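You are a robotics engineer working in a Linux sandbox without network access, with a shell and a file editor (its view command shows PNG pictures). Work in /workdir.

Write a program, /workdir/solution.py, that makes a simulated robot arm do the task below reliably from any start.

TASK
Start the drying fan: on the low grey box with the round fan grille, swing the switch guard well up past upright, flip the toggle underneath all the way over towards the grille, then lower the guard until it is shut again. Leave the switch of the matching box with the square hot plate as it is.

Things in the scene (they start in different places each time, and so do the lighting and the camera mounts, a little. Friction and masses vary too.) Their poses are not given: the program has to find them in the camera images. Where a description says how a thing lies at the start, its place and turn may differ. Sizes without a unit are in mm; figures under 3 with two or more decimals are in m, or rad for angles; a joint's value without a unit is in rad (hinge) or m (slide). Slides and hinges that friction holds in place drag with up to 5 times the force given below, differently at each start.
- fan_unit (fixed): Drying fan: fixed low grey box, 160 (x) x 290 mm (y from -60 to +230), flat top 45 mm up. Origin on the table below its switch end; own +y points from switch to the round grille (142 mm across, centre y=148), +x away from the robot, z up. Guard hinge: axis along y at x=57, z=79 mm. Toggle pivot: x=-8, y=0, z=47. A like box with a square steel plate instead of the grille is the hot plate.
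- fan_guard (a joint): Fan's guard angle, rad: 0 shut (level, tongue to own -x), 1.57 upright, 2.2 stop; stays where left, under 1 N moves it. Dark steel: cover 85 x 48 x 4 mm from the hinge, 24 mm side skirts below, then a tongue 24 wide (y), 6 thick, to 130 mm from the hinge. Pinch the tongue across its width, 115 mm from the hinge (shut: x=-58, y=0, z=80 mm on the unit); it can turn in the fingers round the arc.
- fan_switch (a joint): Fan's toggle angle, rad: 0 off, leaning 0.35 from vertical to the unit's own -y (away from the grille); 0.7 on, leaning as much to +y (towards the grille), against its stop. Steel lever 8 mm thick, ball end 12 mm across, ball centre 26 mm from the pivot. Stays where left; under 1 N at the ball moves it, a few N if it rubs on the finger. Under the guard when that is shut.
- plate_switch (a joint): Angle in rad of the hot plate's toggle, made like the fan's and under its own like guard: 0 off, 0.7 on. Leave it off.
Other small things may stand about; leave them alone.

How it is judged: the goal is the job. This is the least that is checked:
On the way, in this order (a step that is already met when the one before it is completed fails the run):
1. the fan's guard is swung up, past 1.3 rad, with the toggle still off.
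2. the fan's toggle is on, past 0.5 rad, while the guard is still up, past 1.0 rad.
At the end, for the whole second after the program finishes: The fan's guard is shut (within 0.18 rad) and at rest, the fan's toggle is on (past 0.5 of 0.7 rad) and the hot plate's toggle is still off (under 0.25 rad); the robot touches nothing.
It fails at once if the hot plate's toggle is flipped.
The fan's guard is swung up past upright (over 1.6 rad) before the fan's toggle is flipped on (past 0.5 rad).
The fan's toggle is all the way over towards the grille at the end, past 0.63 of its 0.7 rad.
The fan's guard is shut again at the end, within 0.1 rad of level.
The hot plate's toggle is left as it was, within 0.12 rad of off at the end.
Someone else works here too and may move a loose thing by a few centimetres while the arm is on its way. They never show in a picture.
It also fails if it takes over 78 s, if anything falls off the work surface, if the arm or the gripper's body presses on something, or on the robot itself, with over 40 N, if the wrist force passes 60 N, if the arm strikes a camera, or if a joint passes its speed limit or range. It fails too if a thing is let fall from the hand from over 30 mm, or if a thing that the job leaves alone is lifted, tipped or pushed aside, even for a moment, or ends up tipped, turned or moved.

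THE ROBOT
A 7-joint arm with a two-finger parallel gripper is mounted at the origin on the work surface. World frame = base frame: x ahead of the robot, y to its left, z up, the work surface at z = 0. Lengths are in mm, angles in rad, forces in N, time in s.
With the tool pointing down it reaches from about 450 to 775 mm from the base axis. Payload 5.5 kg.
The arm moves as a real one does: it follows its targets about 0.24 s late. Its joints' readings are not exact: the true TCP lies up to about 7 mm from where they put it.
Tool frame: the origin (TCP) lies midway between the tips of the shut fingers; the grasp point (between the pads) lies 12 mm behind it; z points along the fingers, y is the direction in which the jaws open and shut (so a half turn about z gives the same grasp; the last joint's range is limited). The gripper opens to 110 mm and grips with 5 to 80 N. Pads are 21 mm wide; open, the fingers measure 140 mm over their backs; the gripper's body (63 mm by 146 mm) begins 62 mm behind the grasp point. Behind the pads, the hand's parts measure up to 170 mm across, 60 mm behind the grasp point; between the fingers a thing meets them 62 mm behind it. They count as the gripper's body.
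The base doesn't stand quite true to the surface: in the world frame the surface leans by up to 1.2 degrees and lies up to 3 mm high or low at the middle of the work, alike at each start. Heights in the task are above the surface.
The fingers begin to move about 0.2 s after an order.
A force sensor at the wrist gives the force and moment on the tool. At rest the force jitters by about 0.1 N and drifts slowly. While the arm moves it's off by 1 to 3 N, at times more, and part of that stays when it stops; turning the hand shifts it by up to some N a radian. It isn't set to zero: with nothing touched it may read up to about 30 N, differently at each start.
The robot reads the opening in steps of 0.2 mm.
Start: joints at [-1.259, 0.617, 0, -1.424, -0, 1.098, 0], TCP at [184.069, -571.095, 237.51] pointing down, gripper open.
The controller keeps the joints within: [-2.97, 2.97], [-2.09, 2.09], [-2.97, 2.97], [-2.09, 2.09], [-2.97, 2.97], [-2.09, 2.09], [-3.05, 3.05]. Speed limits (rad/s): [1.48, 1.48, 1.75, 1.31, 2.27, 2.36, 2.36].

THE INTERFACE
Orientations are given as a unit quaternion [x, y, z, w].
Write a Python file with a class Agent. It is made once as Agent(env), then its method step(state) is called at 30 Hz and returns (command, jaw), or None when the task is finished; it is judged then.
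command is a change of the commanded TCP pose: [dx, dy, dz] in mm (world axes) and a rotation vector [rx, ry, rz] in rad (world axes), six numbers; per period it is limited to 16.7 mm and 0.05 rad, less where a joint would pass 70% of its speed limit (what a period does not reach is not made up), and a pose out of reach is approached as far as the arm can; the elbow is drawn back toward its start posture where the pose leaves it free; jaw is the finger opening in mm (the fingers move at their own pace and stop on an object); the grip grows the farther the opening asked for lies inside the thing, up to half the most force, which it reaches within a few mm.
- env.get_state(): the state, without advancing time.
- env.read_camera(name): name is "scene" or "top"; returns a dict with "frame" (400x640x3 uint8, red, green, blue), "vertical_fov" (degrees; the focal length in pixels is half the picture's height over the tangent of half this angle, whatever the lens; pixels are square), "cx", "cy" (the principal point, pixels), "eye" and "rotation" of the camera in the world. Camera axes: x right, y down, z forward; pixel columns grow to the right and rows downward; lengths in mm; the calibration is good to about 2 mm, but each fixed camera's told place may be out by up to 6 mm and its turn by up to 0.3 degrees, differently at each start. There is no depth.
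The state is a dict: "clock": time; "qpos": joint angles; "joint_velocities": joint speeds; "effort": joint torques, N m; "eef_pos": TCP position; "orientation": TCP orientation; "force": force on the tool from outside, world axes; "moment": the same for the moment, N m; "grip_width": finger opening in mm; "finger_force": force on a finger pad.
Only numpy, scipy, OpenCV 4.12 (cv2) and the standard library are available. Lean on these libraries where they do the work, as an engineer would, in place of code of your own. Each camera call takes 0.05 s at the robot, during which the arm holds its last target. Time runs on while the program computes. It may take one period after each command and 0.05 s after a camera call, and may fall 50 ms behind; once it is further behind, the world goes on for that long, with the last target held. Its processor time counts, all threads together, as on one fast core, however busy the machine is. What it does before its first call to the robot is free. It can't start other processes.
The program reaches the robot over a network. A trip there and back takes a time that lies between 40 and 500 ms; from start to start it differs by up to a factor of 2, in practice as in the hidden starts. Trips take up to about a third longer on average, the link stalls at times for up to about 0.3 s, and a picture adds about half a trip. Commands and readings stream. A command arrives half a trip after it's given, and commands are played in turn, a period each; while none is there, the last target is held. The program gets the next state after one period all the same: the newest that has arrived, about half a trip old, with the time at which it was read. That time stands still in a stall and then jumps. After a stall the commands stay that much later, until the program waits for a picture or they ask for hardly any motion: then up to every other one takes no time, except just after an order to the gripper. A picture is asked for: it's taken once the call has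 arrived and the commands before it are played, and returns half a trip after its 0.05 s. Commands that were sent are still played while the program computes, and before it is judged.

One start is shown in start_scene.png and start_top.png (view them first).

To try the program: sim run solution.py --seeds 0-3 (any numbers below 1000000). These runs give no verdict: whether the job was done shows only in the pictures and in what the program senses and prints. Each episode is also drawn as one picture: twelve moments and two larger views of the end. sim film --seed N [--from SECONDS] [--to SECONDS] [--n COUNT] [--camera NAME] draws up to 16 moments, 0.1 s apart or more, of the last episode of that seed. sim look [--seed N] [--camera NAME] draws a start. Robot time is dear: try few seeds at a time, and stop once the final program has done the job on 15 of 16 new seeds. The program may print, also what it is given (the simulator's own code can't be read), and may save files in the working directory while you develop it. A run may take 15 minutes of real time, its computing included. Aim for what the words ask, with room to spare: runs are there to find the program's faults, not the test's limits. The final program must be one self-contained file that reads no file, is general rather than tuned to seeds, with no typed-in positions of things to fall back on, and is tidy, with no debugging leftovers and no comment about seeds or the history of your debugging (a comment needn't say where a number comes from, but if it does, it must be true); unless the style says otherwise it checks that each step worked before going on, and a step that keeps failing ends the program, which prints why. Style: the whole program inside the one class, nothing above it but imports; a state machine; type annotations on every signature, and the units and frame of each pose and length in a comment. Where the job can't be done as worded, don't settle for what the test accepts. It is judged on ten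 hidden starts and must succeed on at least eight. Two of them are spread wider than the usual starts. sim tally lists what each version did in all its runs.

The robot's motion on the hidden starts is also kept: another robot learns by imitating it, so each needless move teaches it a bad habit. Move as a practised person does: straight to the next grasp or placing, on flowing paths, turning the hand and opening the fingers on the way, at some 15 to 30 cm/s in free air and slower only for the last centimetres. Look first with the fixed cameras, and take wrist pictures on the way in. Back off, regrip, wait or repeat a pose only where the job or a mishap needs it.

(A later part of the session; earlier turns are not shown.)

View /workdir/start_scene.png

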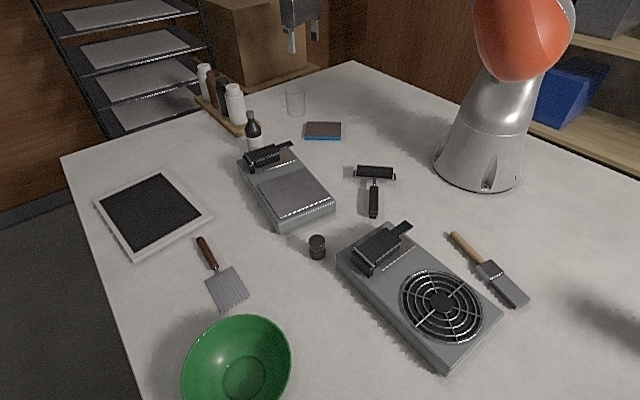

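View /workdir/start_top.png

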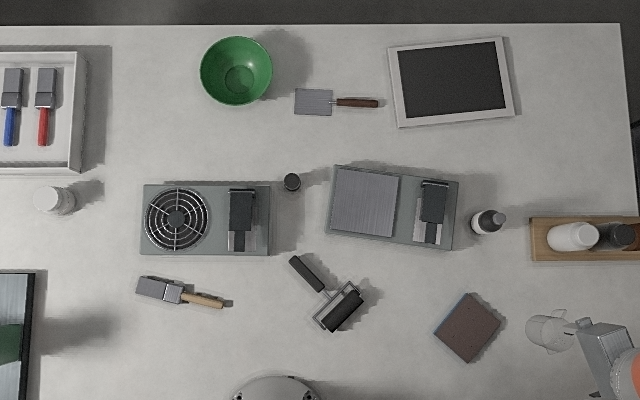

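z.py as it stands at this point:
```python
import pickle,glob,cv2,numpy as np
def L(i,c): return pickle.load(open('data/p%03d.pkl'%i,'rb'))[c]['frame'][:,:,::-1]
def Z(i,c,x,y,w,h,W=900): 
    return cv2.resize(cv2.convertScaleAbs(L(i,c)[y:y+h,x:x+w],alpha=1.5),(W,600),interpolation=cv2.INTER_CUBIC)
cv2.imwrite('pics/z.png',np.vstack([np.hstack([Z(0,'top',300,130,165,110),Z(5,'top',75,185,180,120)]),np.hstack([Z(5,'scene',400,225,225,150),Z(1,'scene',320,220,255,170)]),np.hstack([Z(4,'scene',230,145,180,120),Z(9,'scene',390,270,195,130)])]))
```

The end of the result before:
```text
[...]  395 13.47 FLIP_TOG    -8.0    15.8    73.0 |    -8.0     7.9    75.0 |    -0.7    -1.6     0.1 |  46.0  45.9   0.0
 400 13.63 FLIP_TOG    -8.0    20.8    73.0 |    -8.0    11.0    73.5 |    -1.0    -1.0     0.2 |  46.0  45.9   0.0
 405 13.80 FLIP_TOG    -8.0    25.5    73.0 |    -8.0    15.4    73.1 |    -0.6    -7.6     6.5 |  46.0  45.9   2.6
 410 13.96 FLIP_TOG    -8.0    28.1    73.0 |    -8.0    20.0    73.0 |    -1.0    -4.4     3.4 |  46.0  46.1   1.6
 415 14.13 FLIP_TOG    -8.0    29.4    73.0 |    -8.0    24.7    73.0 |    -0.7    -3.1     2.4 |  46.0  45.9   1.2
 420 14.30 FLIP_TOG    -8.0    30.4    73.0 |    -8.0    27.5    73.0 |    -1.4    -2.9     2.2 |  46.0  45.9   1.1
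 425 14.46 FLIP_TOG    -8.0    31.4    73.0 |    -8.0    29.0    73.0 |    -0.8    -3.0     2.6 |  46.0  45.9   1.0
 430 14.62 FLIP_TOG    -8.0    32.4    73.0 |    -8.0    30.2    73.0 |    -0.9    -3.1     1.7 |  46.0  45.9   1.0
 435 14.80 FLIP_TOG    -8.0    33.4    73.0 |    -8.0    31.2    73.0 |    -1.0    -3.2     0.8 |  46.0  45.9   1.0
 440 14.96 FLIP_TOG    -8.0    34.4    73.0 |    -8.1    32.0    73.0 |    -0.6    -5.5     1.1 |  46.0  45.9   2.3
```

```bash
cd /workdir; sim run solution.py --seeds 100-107 | sed 's/(forces.*limit)//'
```

```text
seed 100: ran (19.02 s, 0.12 s of it while the program computed)
  peaks : {'wrist_N': 20.8, 'joint_speed': 0.47}
  printed:
    The fan is on and its guard is shut.
seed 101: ran (21.05 s, 0.08 s of it while the program computed)
  peaks : {'wrist_N': 20.52, 'joint_speed': 0.5}
  printed:
    The fan is on and its guard is shut.
seed 102: ran (19.91 s, 0.11 s of it while the program computed)
  peaks : {'wrist_N': 19.83, 'joint_speed': 0.39}
  printed:
    The fan is on and its guard is shut.
seed 103: ran (21.86 s, 0.18 s of it while the program computed)
  peaks : {'wrist_N': 19.27, 'joint_speed': 0.49}
  printed:
    The fan is on and its guard is shut.
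seed 104: ran (18.72 s, 0.08 s of it while the program computed)
  peaks : {'wrist_N': 22.38, 'joint_speed': 0.5}
  printed:
    The fan is on and its guard is shut.
seed 105: ran (19.52 s, 0.12 s of it while the program computed)
  peaks : {'wrist_N': 21.96, 'joint_speed': 0.54}
  printed:
    The fan is on and its guard is shut.
seed 106: ran (21.62 s, 0.06 s of it while the program computed)
  peaks : {'wrist_N': 19.52, 'joint_speed': 0.56}
  printed:
    The fan is on and its guard is shut.
seed 107: ran (20.4 s, 0.08 s of it while the program computed)
  peaks : {'wrist_N': 21.8, 'joint_speed': 0.58}
  printed:
    The fan is on and its guard is shut.
seed 100 drawn, picture: /workdir/pics/film_48_100.png
seed 101 drawn, picture: /workdir/pics/film_48_101.png
seed 102 drawn, picture: /workdir/pics/film_48_102.png
seed 103 drawn, picture: /workdir/pics/film_48_103.png
seed 104 drawn, picture: /workdir/pics/film_48_104.png
seed 105 drawn, picture: /workdir/pics/film_48_105.png
seed 106 drawn, picture: /workdir/pics/film_48_106.png
seed 107 drawn, picture: /workdir/pics/film_48_107.png
8 run
```

```bash
cd /workdir; sim run solution.py --seeds 108-115 | sed 's/(forces.*limit)//' | grep -v drawn; sim tally | tail -4; python3 - <<'E'
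import cv2,glob,numpy as np
ims=[cv2.imread(glob.glob(f'pics/film_*_{s}.png')[0])[675:,600:][30:430,100:600] for s in range(100,116)]
cv2.imwrite('pics/z.png',np.vstack([np.hstack(ims[i:i+4]) for i in range(0,16,4)]))
E
```

View /workdir/pics/z.png

```bash
cd /workdir; sed -n 1,300p solution.py; sim tally
```

```text
seed 108: ran (19.12 s, 0.1 s of it while the program computed)
  peaks : {'wrist_N': 21.08, 'joint_speed': 0.52}
  printed:
    The fan is on and its guard is shut.
seed 109: ran (21.43 s)
  peaks : {'wrist_N': 18.78, 'joint_speed': 0.51}
  printed:
    The fan is on and its guard is shut.
seed 110: ran (20.59 s)
  peaks : {'wrist_N': 22.26, 'joint_speed': 0.5}
  printed:
    The fan is on and its guard is shut.
seed 111: ran (19.28 s, 0.07 s of it while the program computed)
  peaks : {'wrist_N': 21.69, 'joint_speed': 0.45}
  printed:
    The fan is on and its guard is shut.
seed 112: ran (19.56 s, 0.1 s of it while the program computed)
  peaks : {'wrist_N': 18.17, 'joint_speed': 0.57}
  printed:
    The fan is on and its guard is shut.
seed 113: ran (19.8 s, 0.09 s of it while the program computed)
  peaks : {'wrist_N': 18.61, 'joint_speed': 0.37}
  printed:
    The fan is on and its guard is shut.
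seed 114: ran (20.07 s, 0.1 s of it while the program computed)
  peaks : {'wrist_N': 19.79, 'joint_speed': 0.43}
  printed:
    The fan is on and its guard is shut.
seed 115: ran (20.01 s, 0.05 s of it while the program computed)
  peaks : {'wrist_N': 17.47, 'joint_speed': 0.46}
  printed:
    The fan is on and its guard is shut.
8 run
version 10, fd.py: 4 runs, on seeds 1,3-4,7; peak wrist force 28 N, highest fall 0 mm, largest shift of a thing to be left alone 0 mm
version 11, dev.py: 6 runs, on seeds 5,10,20-23; peak wrist force 25 N, highest fall 0 mm, largest shift of a thing to be left alone 0 mm
version 12, fe.py: 1 runs, on seeds 20; peak wrist force 21 N, highest fall 0 mm, largest shift of a thing to be left alone 0 mm
version 13, solution.py as it stands: 16 runs, on seeds 100-115; peak wrist force 22 N, highest fall 0 mm, largest shift of a thing to be left alone 0 mm
```

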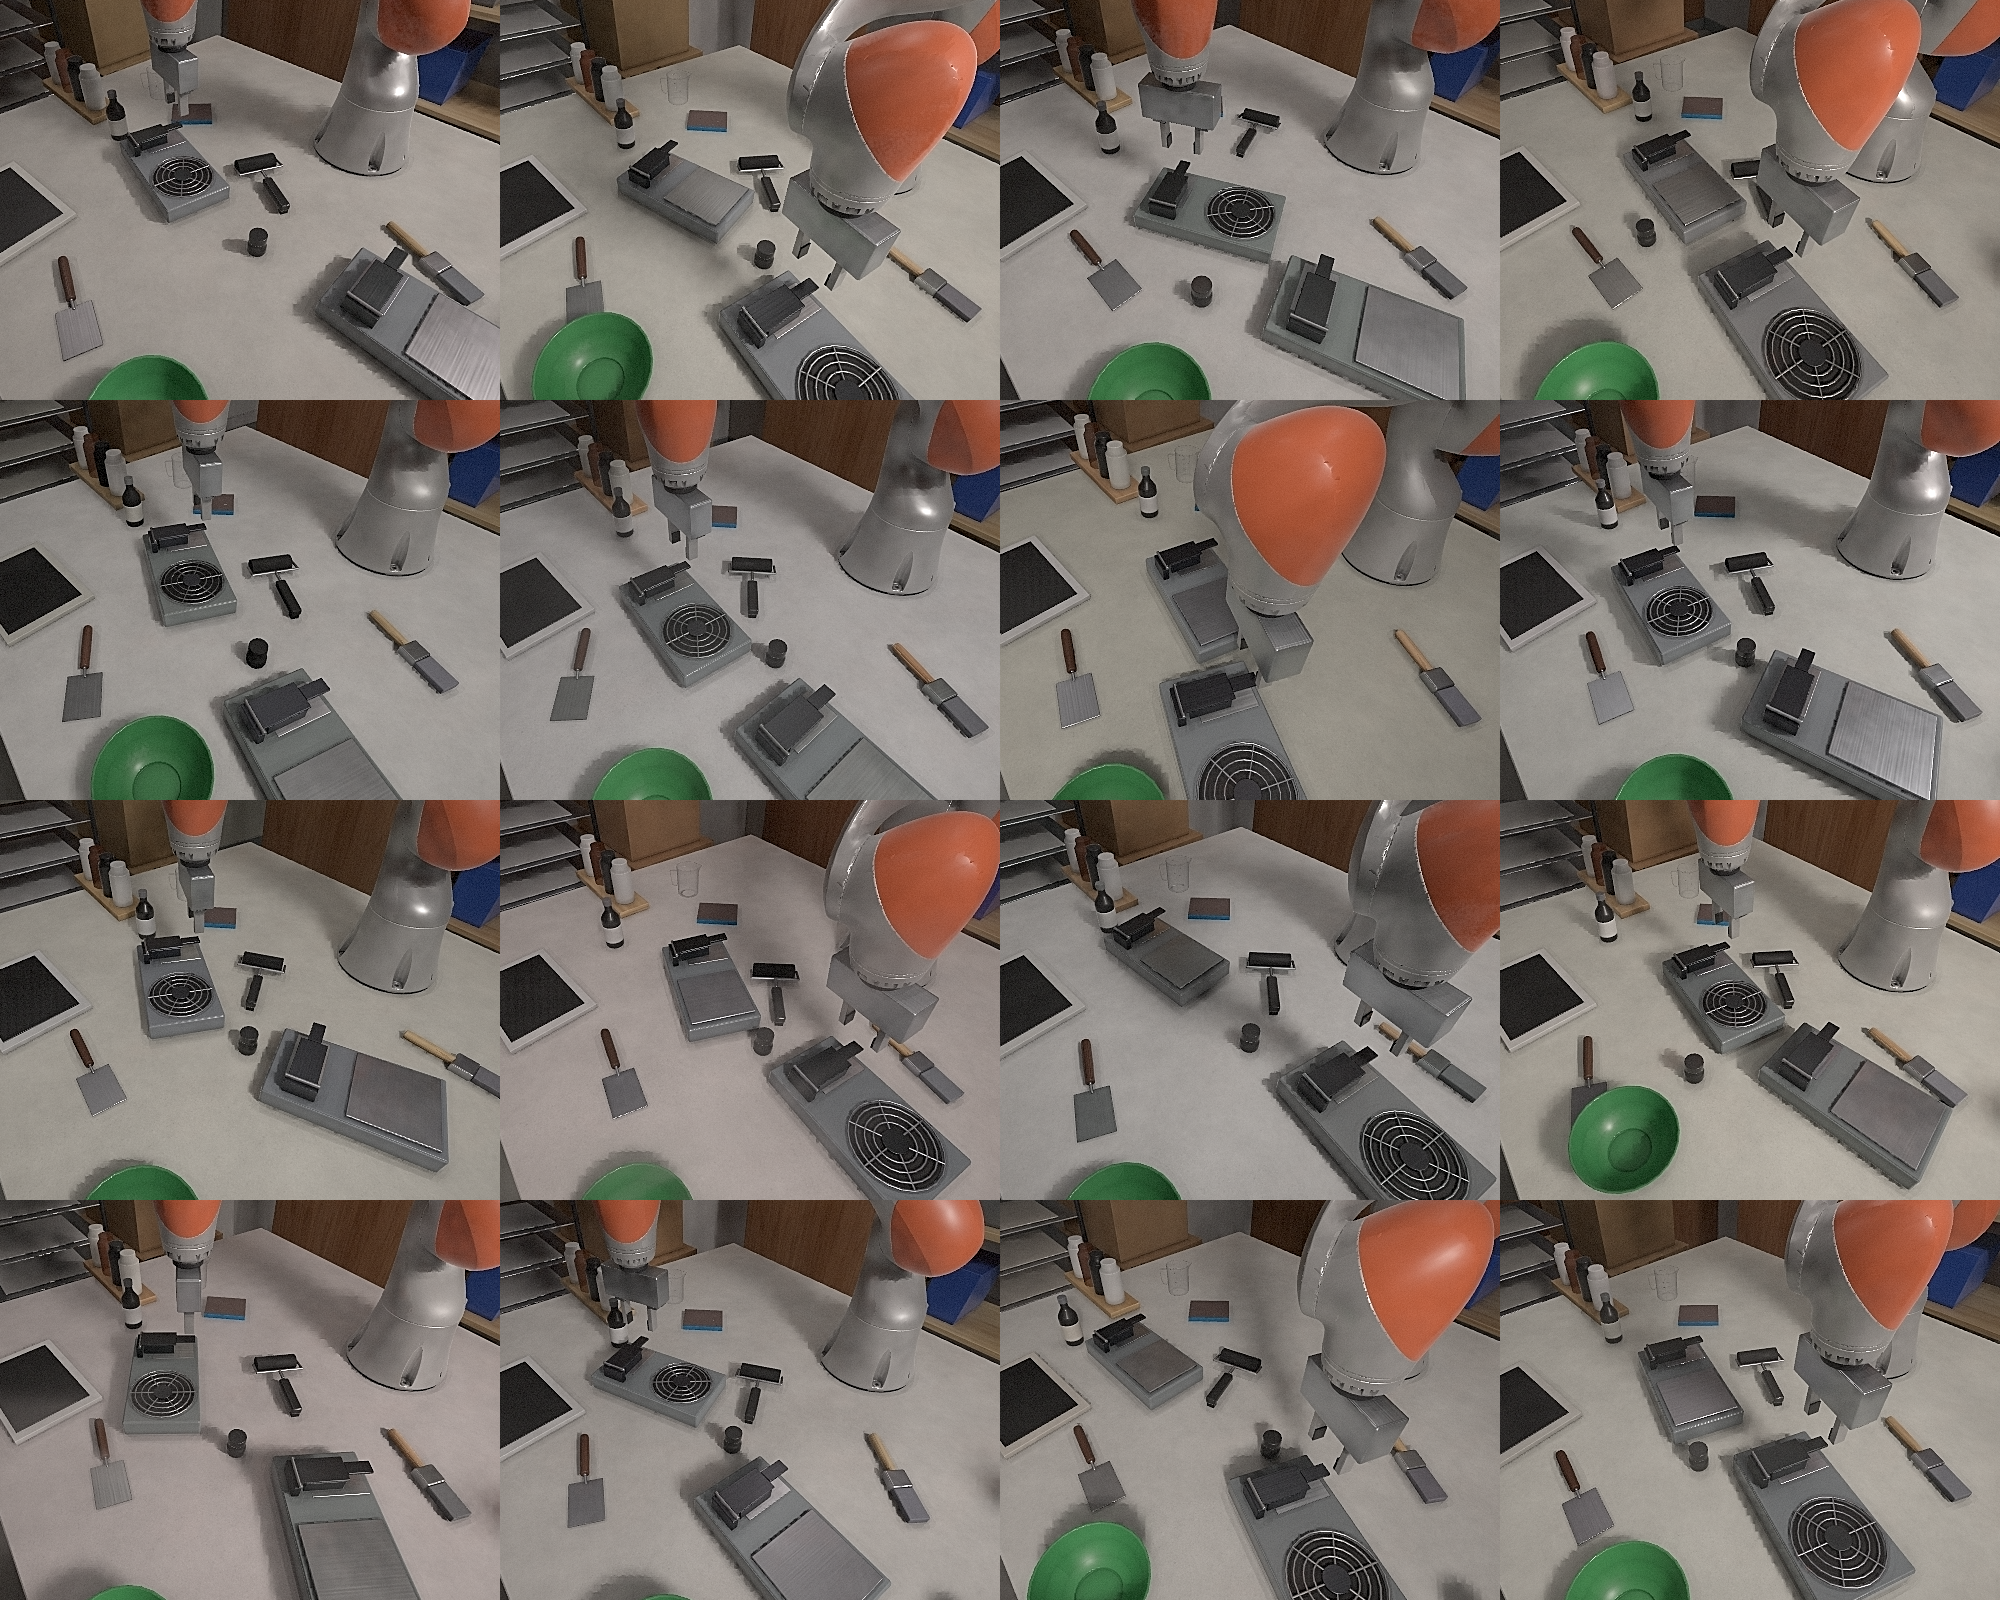

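```text
from collections import Counter
from enum import Enum, auto
from typing import Any, Generator, Optional

import cv2
import numpy as np
from scipy import interpolate, ndimage, optimize
from scipy.spatial.transform import Rotation


class Agent:
    """Starts the drying fan: guard up, toggle over, guard shut.

    Lengths are in mm, angles in rad, forces in N and times in s. "World" is the
    robot's base frame. "Unit" is the fan's own frame: origin on the table under
    the switch, +y towards the grille, +x towards the guard's hinge, z up.

    Each state is a generator that yields one command a period and returns the
    next state. A step that fails its check is tried again, up to MAX_TRIES times.
    """

    class State(Enum):
        LOOK = auto()
        APPROACH = auto()
        PINCH = auto()
        RAISE_GUARD = auto()
        REACH_TOGGLE = auto()
        FLIP_TOGGLE = auto()
        REACH_GUARD = auto()
        LOWER_GUARD = auto()
        SEAT_GUARD = auto()
        REGRIP = auto()
        LEAVE = auto()
        DONE = auto()

    Command = tuple[np.ndarray, float]  # TCP change (mm and rad, world axes), jaw opening (mm)
    Motion = Generator[Command, None, None]
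    CheckedMotion = Generator[Command, None, bool]
    Stage = Generator[Command, None, State]

    # The fan
    HINGE = np.array([57.0, 0.0, 79.0])  # mm, unit frame
    GRILLE = np.array([0.0, 148.0, 48.0])  # mm, unit frame: centre of the wires
    RINGS = (31.9, 45.6, 59.3, 71.0)  # mm, radii of the grille's bright rings
    TONGUE_WIDTH = 24.0  # mm
    PAD_AT_TOGGLE_ON = np.array([-8.0, 2.9, 65.0])  # mm, unit frame: tip of the pushing pad

    # The work surface, measured by touch: z = SURFACE_HEIGHT + SURFACE_SLOPE * x in the world
    SURFACE_HEIGHT = -5.6  # mm
    SURFACE_SLOPE = 0.018

    # The robot
    PERIOD = 1 / 30  # s
    SHOULDER = np.array([0.0, 0.0, 360.0])  # mm, world
    HAND_LENGTH = 283.5  # mm from the wrist centre to the TCP
    PAD_DEPTH = 12.0  # mm from the TCP back to the grasp point
    WRIST_REACH = (450.0, 770.0)  # mm from shoulder to wrist, clear of the elbow's limits
    SIDE_STIFFNESS = 20.0  # N/mm of sideways flex that the joint readings miss

    # The plan
    PINCH_RADIUS = 118.0  # mm from the hinge to the grasp point, guard shut
    ARC_TIGHTENING = 3.5  # mm/rad that the arc loses as the tongue turns in the pads
    CREEP = np.array([3.0, 0.0, 4.0])  # mm, unit frame: allowance for the tongue's creep in the pads
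    OPEN_ANGLE = 1.9  # rad of the guard
    JAW_WIDE = 56.0  # mm, clears the guard's cover
    JAW_TOGGLE = 46.0  # mm, straddles the toggle
    JAW_PINCH = 23.5  # mm, just inside the tongue
    GRIP_FORCE = 12.0  # N, light enough for the tongue to turn in the pads
    FORCE_LIMIT = 50.0  # N
    MAX_TRIES = 3

    def __init__(self, env: Any) -> None:
        self.env = env
        self.wire_probes, self.edge_probes = self.fan_model()
        self.sensed = env.get_state()
        self.target = np.array(self.sensed["eef_pos"])  # mm, world: commanded TCP
        self.attitude = Rotation.from_quat(self.sensed["orientation"])  # tool to world, commanded
        self.jaw = float(self.sensed["grip_width"])  # mm, commanded opening
        self.tare = np.array(self.sensed["force"])  # N, world: reading with nothing touched
        self.origin = np.zeros(3)  # mm, world: the unit frame's origin
        self.axes = Rotation.identity()  # unit to world
        self.guard_angle = 0.0  # rad, where the guard was left
        self.guard_grip = np.zeros(3)  # mm, unit frame: TCP to take the open guard from
        self.centre_line = 0.0  # mm, unit frame: y of the shut tongue, as felt
        self.toggle_lift = 0.0  # mm added to the height of the push
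        self.pinch_slack = 10.0  # mm that the tongue may lie off the middle of the jaws
        self.search_step = 0.08  # rad of the guard
        self.toggle_on = False
        self.mishaps: Counter[str] = Counter()
        self.state = self.State.LOOK
        self.commands = self.run()

    def step(self, state: dict) -> Optional[Command]:
        self.sensed = state
        if np.linalg.norm(self.load()) > self.FORCE_LIMIT:
            print(f"Stopped: unexpected force on the hand in {self.state.name}.")
            return None
        return next(self.commands, None)

    # ------------------------------------------------------------ state machine

    def run(self) -> Motion:
        stages = {
            self.State.LOOK: self.look,
            self.State.APPROACH: self.approach,
            self.State.PINCH: self.pinch,
            self.State.RAISE_GUARD: self.raise_guard,
            self.State.REACH_TOGGLE: self.reach_toggle,
            self.State.FLIP_TOGGLE: self.flip_toggle,
            self.State.REACH_GUARD: self.reach_guard,
            self.State.LOWER_GUARD: self.lower_guard,
            self.State.SEAT_GUARD: self.seat_guard,
            self.State.REGRIP: self.regrip,
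            self.State.LEAVE: self.leave,
        }
        while self.state is not self.State.DONE:
            self.state = yield from stages[self.state]()

    def retry(self, mishap: str, again: State, give_up: State = State.LEAVE) -> State:
        """The state to go on with after a failed check."""
        self.mishaps[mishap] += 1
        if self.mishaps[mishap] < self.MAX_TRIES:
            print(f"Trying again: {mishap}.")
            return again
        print(f"Giving up after {self.MAX_TRIES} tries: {mishap}.")
        return give_up

    def look(self) -> Stage:
        found = self.locate_fan(self.view("top"), self.view("scene"))
        yield self.stay()
        if not found:
            return self.retry("the fan was not seen", self.State.LOOK, self.State.DONE)
        return self.State.APPROACH

    def approach(self) -> Stage:
        """One sweep over the clutter and down astride the tongue, turning on the way."""
        self.jaw = self.JAW_WIDE
        goal = self.to_world(self.tongue(0.0))  # mm, world
        sweep = np.linspace(self.target, goal + [0.0, 0.0, 130.0], 7)  # mm, world
        radii = np.linalg.norm(sweep[:, :2], axis=1, keepdims=True)  # mm from the base axis
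        sweep[:, :2] *= np.maximum(1.0, min(470.0, radii[-1, 0]) / radii)
        turn = (self.attitude * self.hand_attitude(self.target).inv()).as_rotvec()  # rad, world
        path = self.curve([*sweep, goal + [0.0, 0.0, 65.0], goal])
        points = self.timed(path, 280.0, least_time=1.5 * np.linalg.norm(turn))
        for k, point in enumerate(points, start=1):
            share = min(1.0, k / (0.85 * len(points)))
            yield self.command(point, turn * (1 + np.cos(np.pi * share)) / 2)
        return self.State.PINCH

    def pinch(self) -> Stage:
        """Close gently on the tongue, moving over to it when one pad touches first."""
        if not (yield from self.arrive()):
            return self.retry("the hand did not reach the tongue", self.State.REGRIP)
        self.tare = np.array(self.sensed["force"])
        self.jaw = opening = self.TONGUE_WIDTH + 2 * self.pinch_slack  # mm
        point = self.aim()  # mm, unit frame
        middle = point[1]  # mm, unit frame: y of the tongue
        steady = empty = 0  # periods
        for _ in range(self.periods(5.0)):
            width, side = self.sensed["grip_width"], self.load()[1]
            if abs(side) > 3.0:
                gap = max(0.0, width - self.TONGUE_WIDTH) / 2  # mm
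                middle = self.here()[1] + side / self.SIDE_STIFFNESS + np.sign(side) * gap
            point[1] += np.clip(middle - point[1], -1.0, 1.0)
            if width < self.TONGUE_WIDTH + 0.2:
                self.trim_grip()
            elif min(width, opening) - self.jaw < 6.5:
                self.jaw = max(self.JAW_PINCH, self.jaw - 0.5)
            steady = steady + 1 if self.holding() and abs(side) < 5.0 else 0
            empty = empty + 1 if width < self.TONGUE_WIDTH and not self.holding() else 0
            if steady > 2:
                if self.guard_angle == 0.0:
                    self.centre_line = point[1]
                self.pinch_slack = 1.0
                return self.State.LOWER_GUARD if self.toggle_on else self.State.RAISE_GUARD
            if empty > self.periods(1.0):
                self.shift_search()
                break
            yield self.command(self.to_world(point))
        return self.retry("the fingers missed the tongue", self.State.REGRIP)

    def shift_search(self) -> None:
        """After a miss, seek a shut tongue lower down and a raised one to either side."""
        if self.guard_angle == 0.0:
            self.origin[2] -= 6.0
        else:
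            self.guard_angle += self.search_step
            self.search_step *= -2.0

    def raise_guard(self) -> Stage:
        if not (yield from self.swing(self.OPEN_ANGLE)):
            return self.retry("the tongue slipped out on the way up", self.State.REGRIP)
        if not ((yield from self.arrive()) and self.holding()):
            return self.retry("the guard did not come all the way up", self.State.REGRIP)
        self.guard_grip = self.aim() + self.CREEP
        yield from self.release(self.JAW_TOGGLE)
        return self.State.REACH_TOGGLE

    def reach_toggle(self) -> Stage:
        """Over the guard's skirts and down with the toggle between the open fingers."""
        x, _, z = self.PAD_AT_TOGGLE_ON  # mm, unit frame
        y = self.centre_line + 2.0  # mm, unit frame
        start = self.aim()  # mm, unit frame
        if start[0] > self.HINGE[0]:
            way = [start + [-20.0, 0.0, 20.0], [x, y, start[2] + 25.0], [x, y, 130.0]]
        else:  # after a failed push, lift over the toggle
            way = [start + [0.0, -3.0, 30.0], [x, y, start[2] + 30.0]]
        yield from self.move([*way, [x, y, z + self.toggle_lift]], 220.0)
        if abs(self.sensed["grip_width"] - self.JAW_TOGGLE) > 2.0:
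            return self.retry("the fingers did not open round the toggle", self.State.REACH_TOGGLE)
        return self.State.FLIP_TOGGLE

    def flip_toggle(self) -> Stage:
        """Push the toggle over with the inside of one pad until its stop is felt."""
        stop = self.centre_line + self.PAD_AT_TOGGLE_ON[1] + self.JAW_TOGGLE / 2  # mm, unit y of TCP
        point = self.aim()  # mm, unit frame
        for _ in range(self.periods(6.0)):
            resistance = -self.load()[1]
            reached = self.here()[1] - stop  # mm
            if reached > 3.5:
                break
            if resistance > 15.0 and reached < -4.0:
                self.toggle_lift += 6.0
                return self.retry("the toggle did not give", self.State.REACH_TOGGLE)
            if reached > -4.0 and (resistance > 15.0 or resistance > 8.0 and point[1] > stop + 1.0):
                self.toggle_on = True
                return self.State.REACH_GUARD
            if point[1] < stop:
                point[1] += np.clip(4.0 * (stop - point[1]), 6.0, 30.0) * self.PERIOD
            elif point[1] - self.here()[1] < 2.5:
                point[1] += 6.0 * self.PERIOD
            yield self.command(self.to_world(point))
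        self.toggle_lift -= 6.0
        return self.retry("the toggle's stop was not felt", self.State.REACH_TOGGLE)

    def reach_guard(self) -> Stage:
        """Off the toggle, up and back astride the raised tongue."""
        start, grip = self.aim(), self.guard_grip  # mm, unit frame
        yield from self.move([start + [0.0, -8.0, 0.0], start + [0.0, -12.0, 60.0],
                              [start[0], grip[1], grip[2] + 25.0],
                              grip + [-20.0, 0.0, 20.0], grip], 220.0)
        return self.State.PINCH

    def lower_guard(self) -> Stage:
        if not (yield from self.swing(0.0)):
            return self.retry("the tongue slipped out on the way down", self.State.REGRIP)
        return self.State.SEAT_GUARD

    def seat_guard(self) -> Stage:
        """Go on down until the guard's stop is felt; the light grip bounds the force."""
        level = self.tongue(0.0)[2]  # mm, unit frame
        point = self.aim()  # mm, unit frame
        for _ in range(self.periods(3.0)):
            if not self.holding():
                break
            if self.load()[2] > 7.5 and self.here()[2] < level + 8.0:
                print("The fan is on and its guard is shut.")
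                return self.State.LEAVE
            point[2] = max(point[2] - 11.0 * self.PERIOD, level - 13.0)
            yield self.command(self.to_world(point))
        return self.retry("the guard's stop was not felt", self.State.REGRIP)

    def regrip(self) -> Stage:
        """Let go and stand astride the tongue again, where the guard was left."""
        yield from self.release(self.JAW_WIDE)
        self.pinch_slack = 10.0
        goal = self.tongue(self.guard_angle) + [0.0, self.aim()[1], 0.0]  # mm, unit frame
        yield from self.move([(self.aim() + goal) / 2 + [0.0, 0.0, 10.0], goal], 100.0)
        return self.State.PINCH

    def leave(self) -> Stage:
        yield from self.release(self.JAW_WIDE)
        yield from self.move([self.aim() + [0.0, 0.0, 70.0]], 200.0)
        yield from self.arrive()
        return self.State.DONE

    # ------------------------------------------------------------------ motions

    def swing(self, end: float) -> CheckedMotion:
        """Carry the tongue round the hinge to the guard angle `end`; False if it is lost."""
        start = self.guard_angle
        give = self.aim() - self.tongue(start)  # mm, unit frame: departure from the planned arc
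        lengths = np.linspace(start, end, 100)[:, None] * self.PINCH_RADIUS  # mm along the arc
        for angle in self.timed(lengths, 120.0)[:, 0] / self.PINCH_RADIUS:
            x, _, z = self.here() + [0.0, 0.0, self.PAD_DEPTH] - self.HINGE  # mm from the hinge
            if not self.holding():
                lag = np.copysign(0.1, end - start)  # rad by which a lost tongue trails the pads
                self.guard_angle = float(np.clip(np.arctan2(z, -x) - lag, 0.0, self.OPEN_ANGLE))
                return False
            outward, load = np.array([x, 0.0, z]) / np.hypot(x, z), self.load()
            give += (0.1 * (load @ outward) * outward + [0.0, 0.2 * load[1], 0.0]) * self.PERIOD
            self.trim_grip()
            yield self.command(self.to_world(self.tongue(angle) + give))
        self.guard_angle = end
        return True

    def trim_grip(self) -> None:
        """Nudge the jaw order so that the pads press with GRIP_FORCE."""
        excess = self.sensed["finger_force"] - self.GRIP_FORCE
        self.jaw = float(np.clip(self.jaw + 0.0015 * excess, self.JAW_PINCH - 0.8, self.JAW_PINCH + 0.15))
versions 1-1: 2 runs
version 2, probe.py: 10 runs, on seeds 2-11; peak wrist force 0 N, highest fall 0 mm, largest shift of a thing to be left alone 0 mm
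version 3, dev.py: 1 runs, on seeds 0; peak wrist force 52 N, highest fall 0 mm, largest shift of a thing to be left alone 0 mm
version 4, dev.py: 1 runs, on seeds 0; peak wrist force 47 N, highest fall 0 mm, largest shift of a thing to be left alone 0 mm
version 5, exp.py: 4 runs, on seeds 0,5,8-9; peak wrist force 49 N, highest fall 0 mm, largest shift of a thing to be left alone 0 mm
version 6, dev.py: 8 runs, on seeds 2-7,9-10; peak wrist force 32 N, highest fall 0 mm, largest shift of a thing to be left alone 0 mm
version 7, fa.py: 1 runs, on seeds 7; peak wrist force 26 N, highest fall 0 mm, largest shift of a thing to be left alone 0 mm
version 8, fb.py: 1 runs, on seeds 4; peak wrist force 32 N, highest fall 0 mm, largest shift of a thing to be left alone 0 mm
version 9, fc.py: 1 runs, on seeds 9; peak wrist force 32 N, highest fall 0 mm, largest shift of a thing to be left alone 0 mm
version 10, fd.py: 4 runs, on seeds 1,3-4,7; peak wrist force 28 N, highest fall 0 mm, largest shift of a thing to be left alone 0 mm
version 11, dev.py: 6 runs, on seeds 5,10,20-23; peak wrist force 25 N, highest fall 0 mm, largest shift of a thing to be left alone 0 mm
version 12, fe.py: 1 runs, on seeds 20; peak wrist force 21 N, highest fall 0 mm, largest shift of a thing to be left alone 0 mm
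version 13, solution.py as it stands: 16 runs, on seeds 100-115; peak wrist force 22 N, highest fall 0 mm, largest shift of a thing to be left alone 0 mm
```

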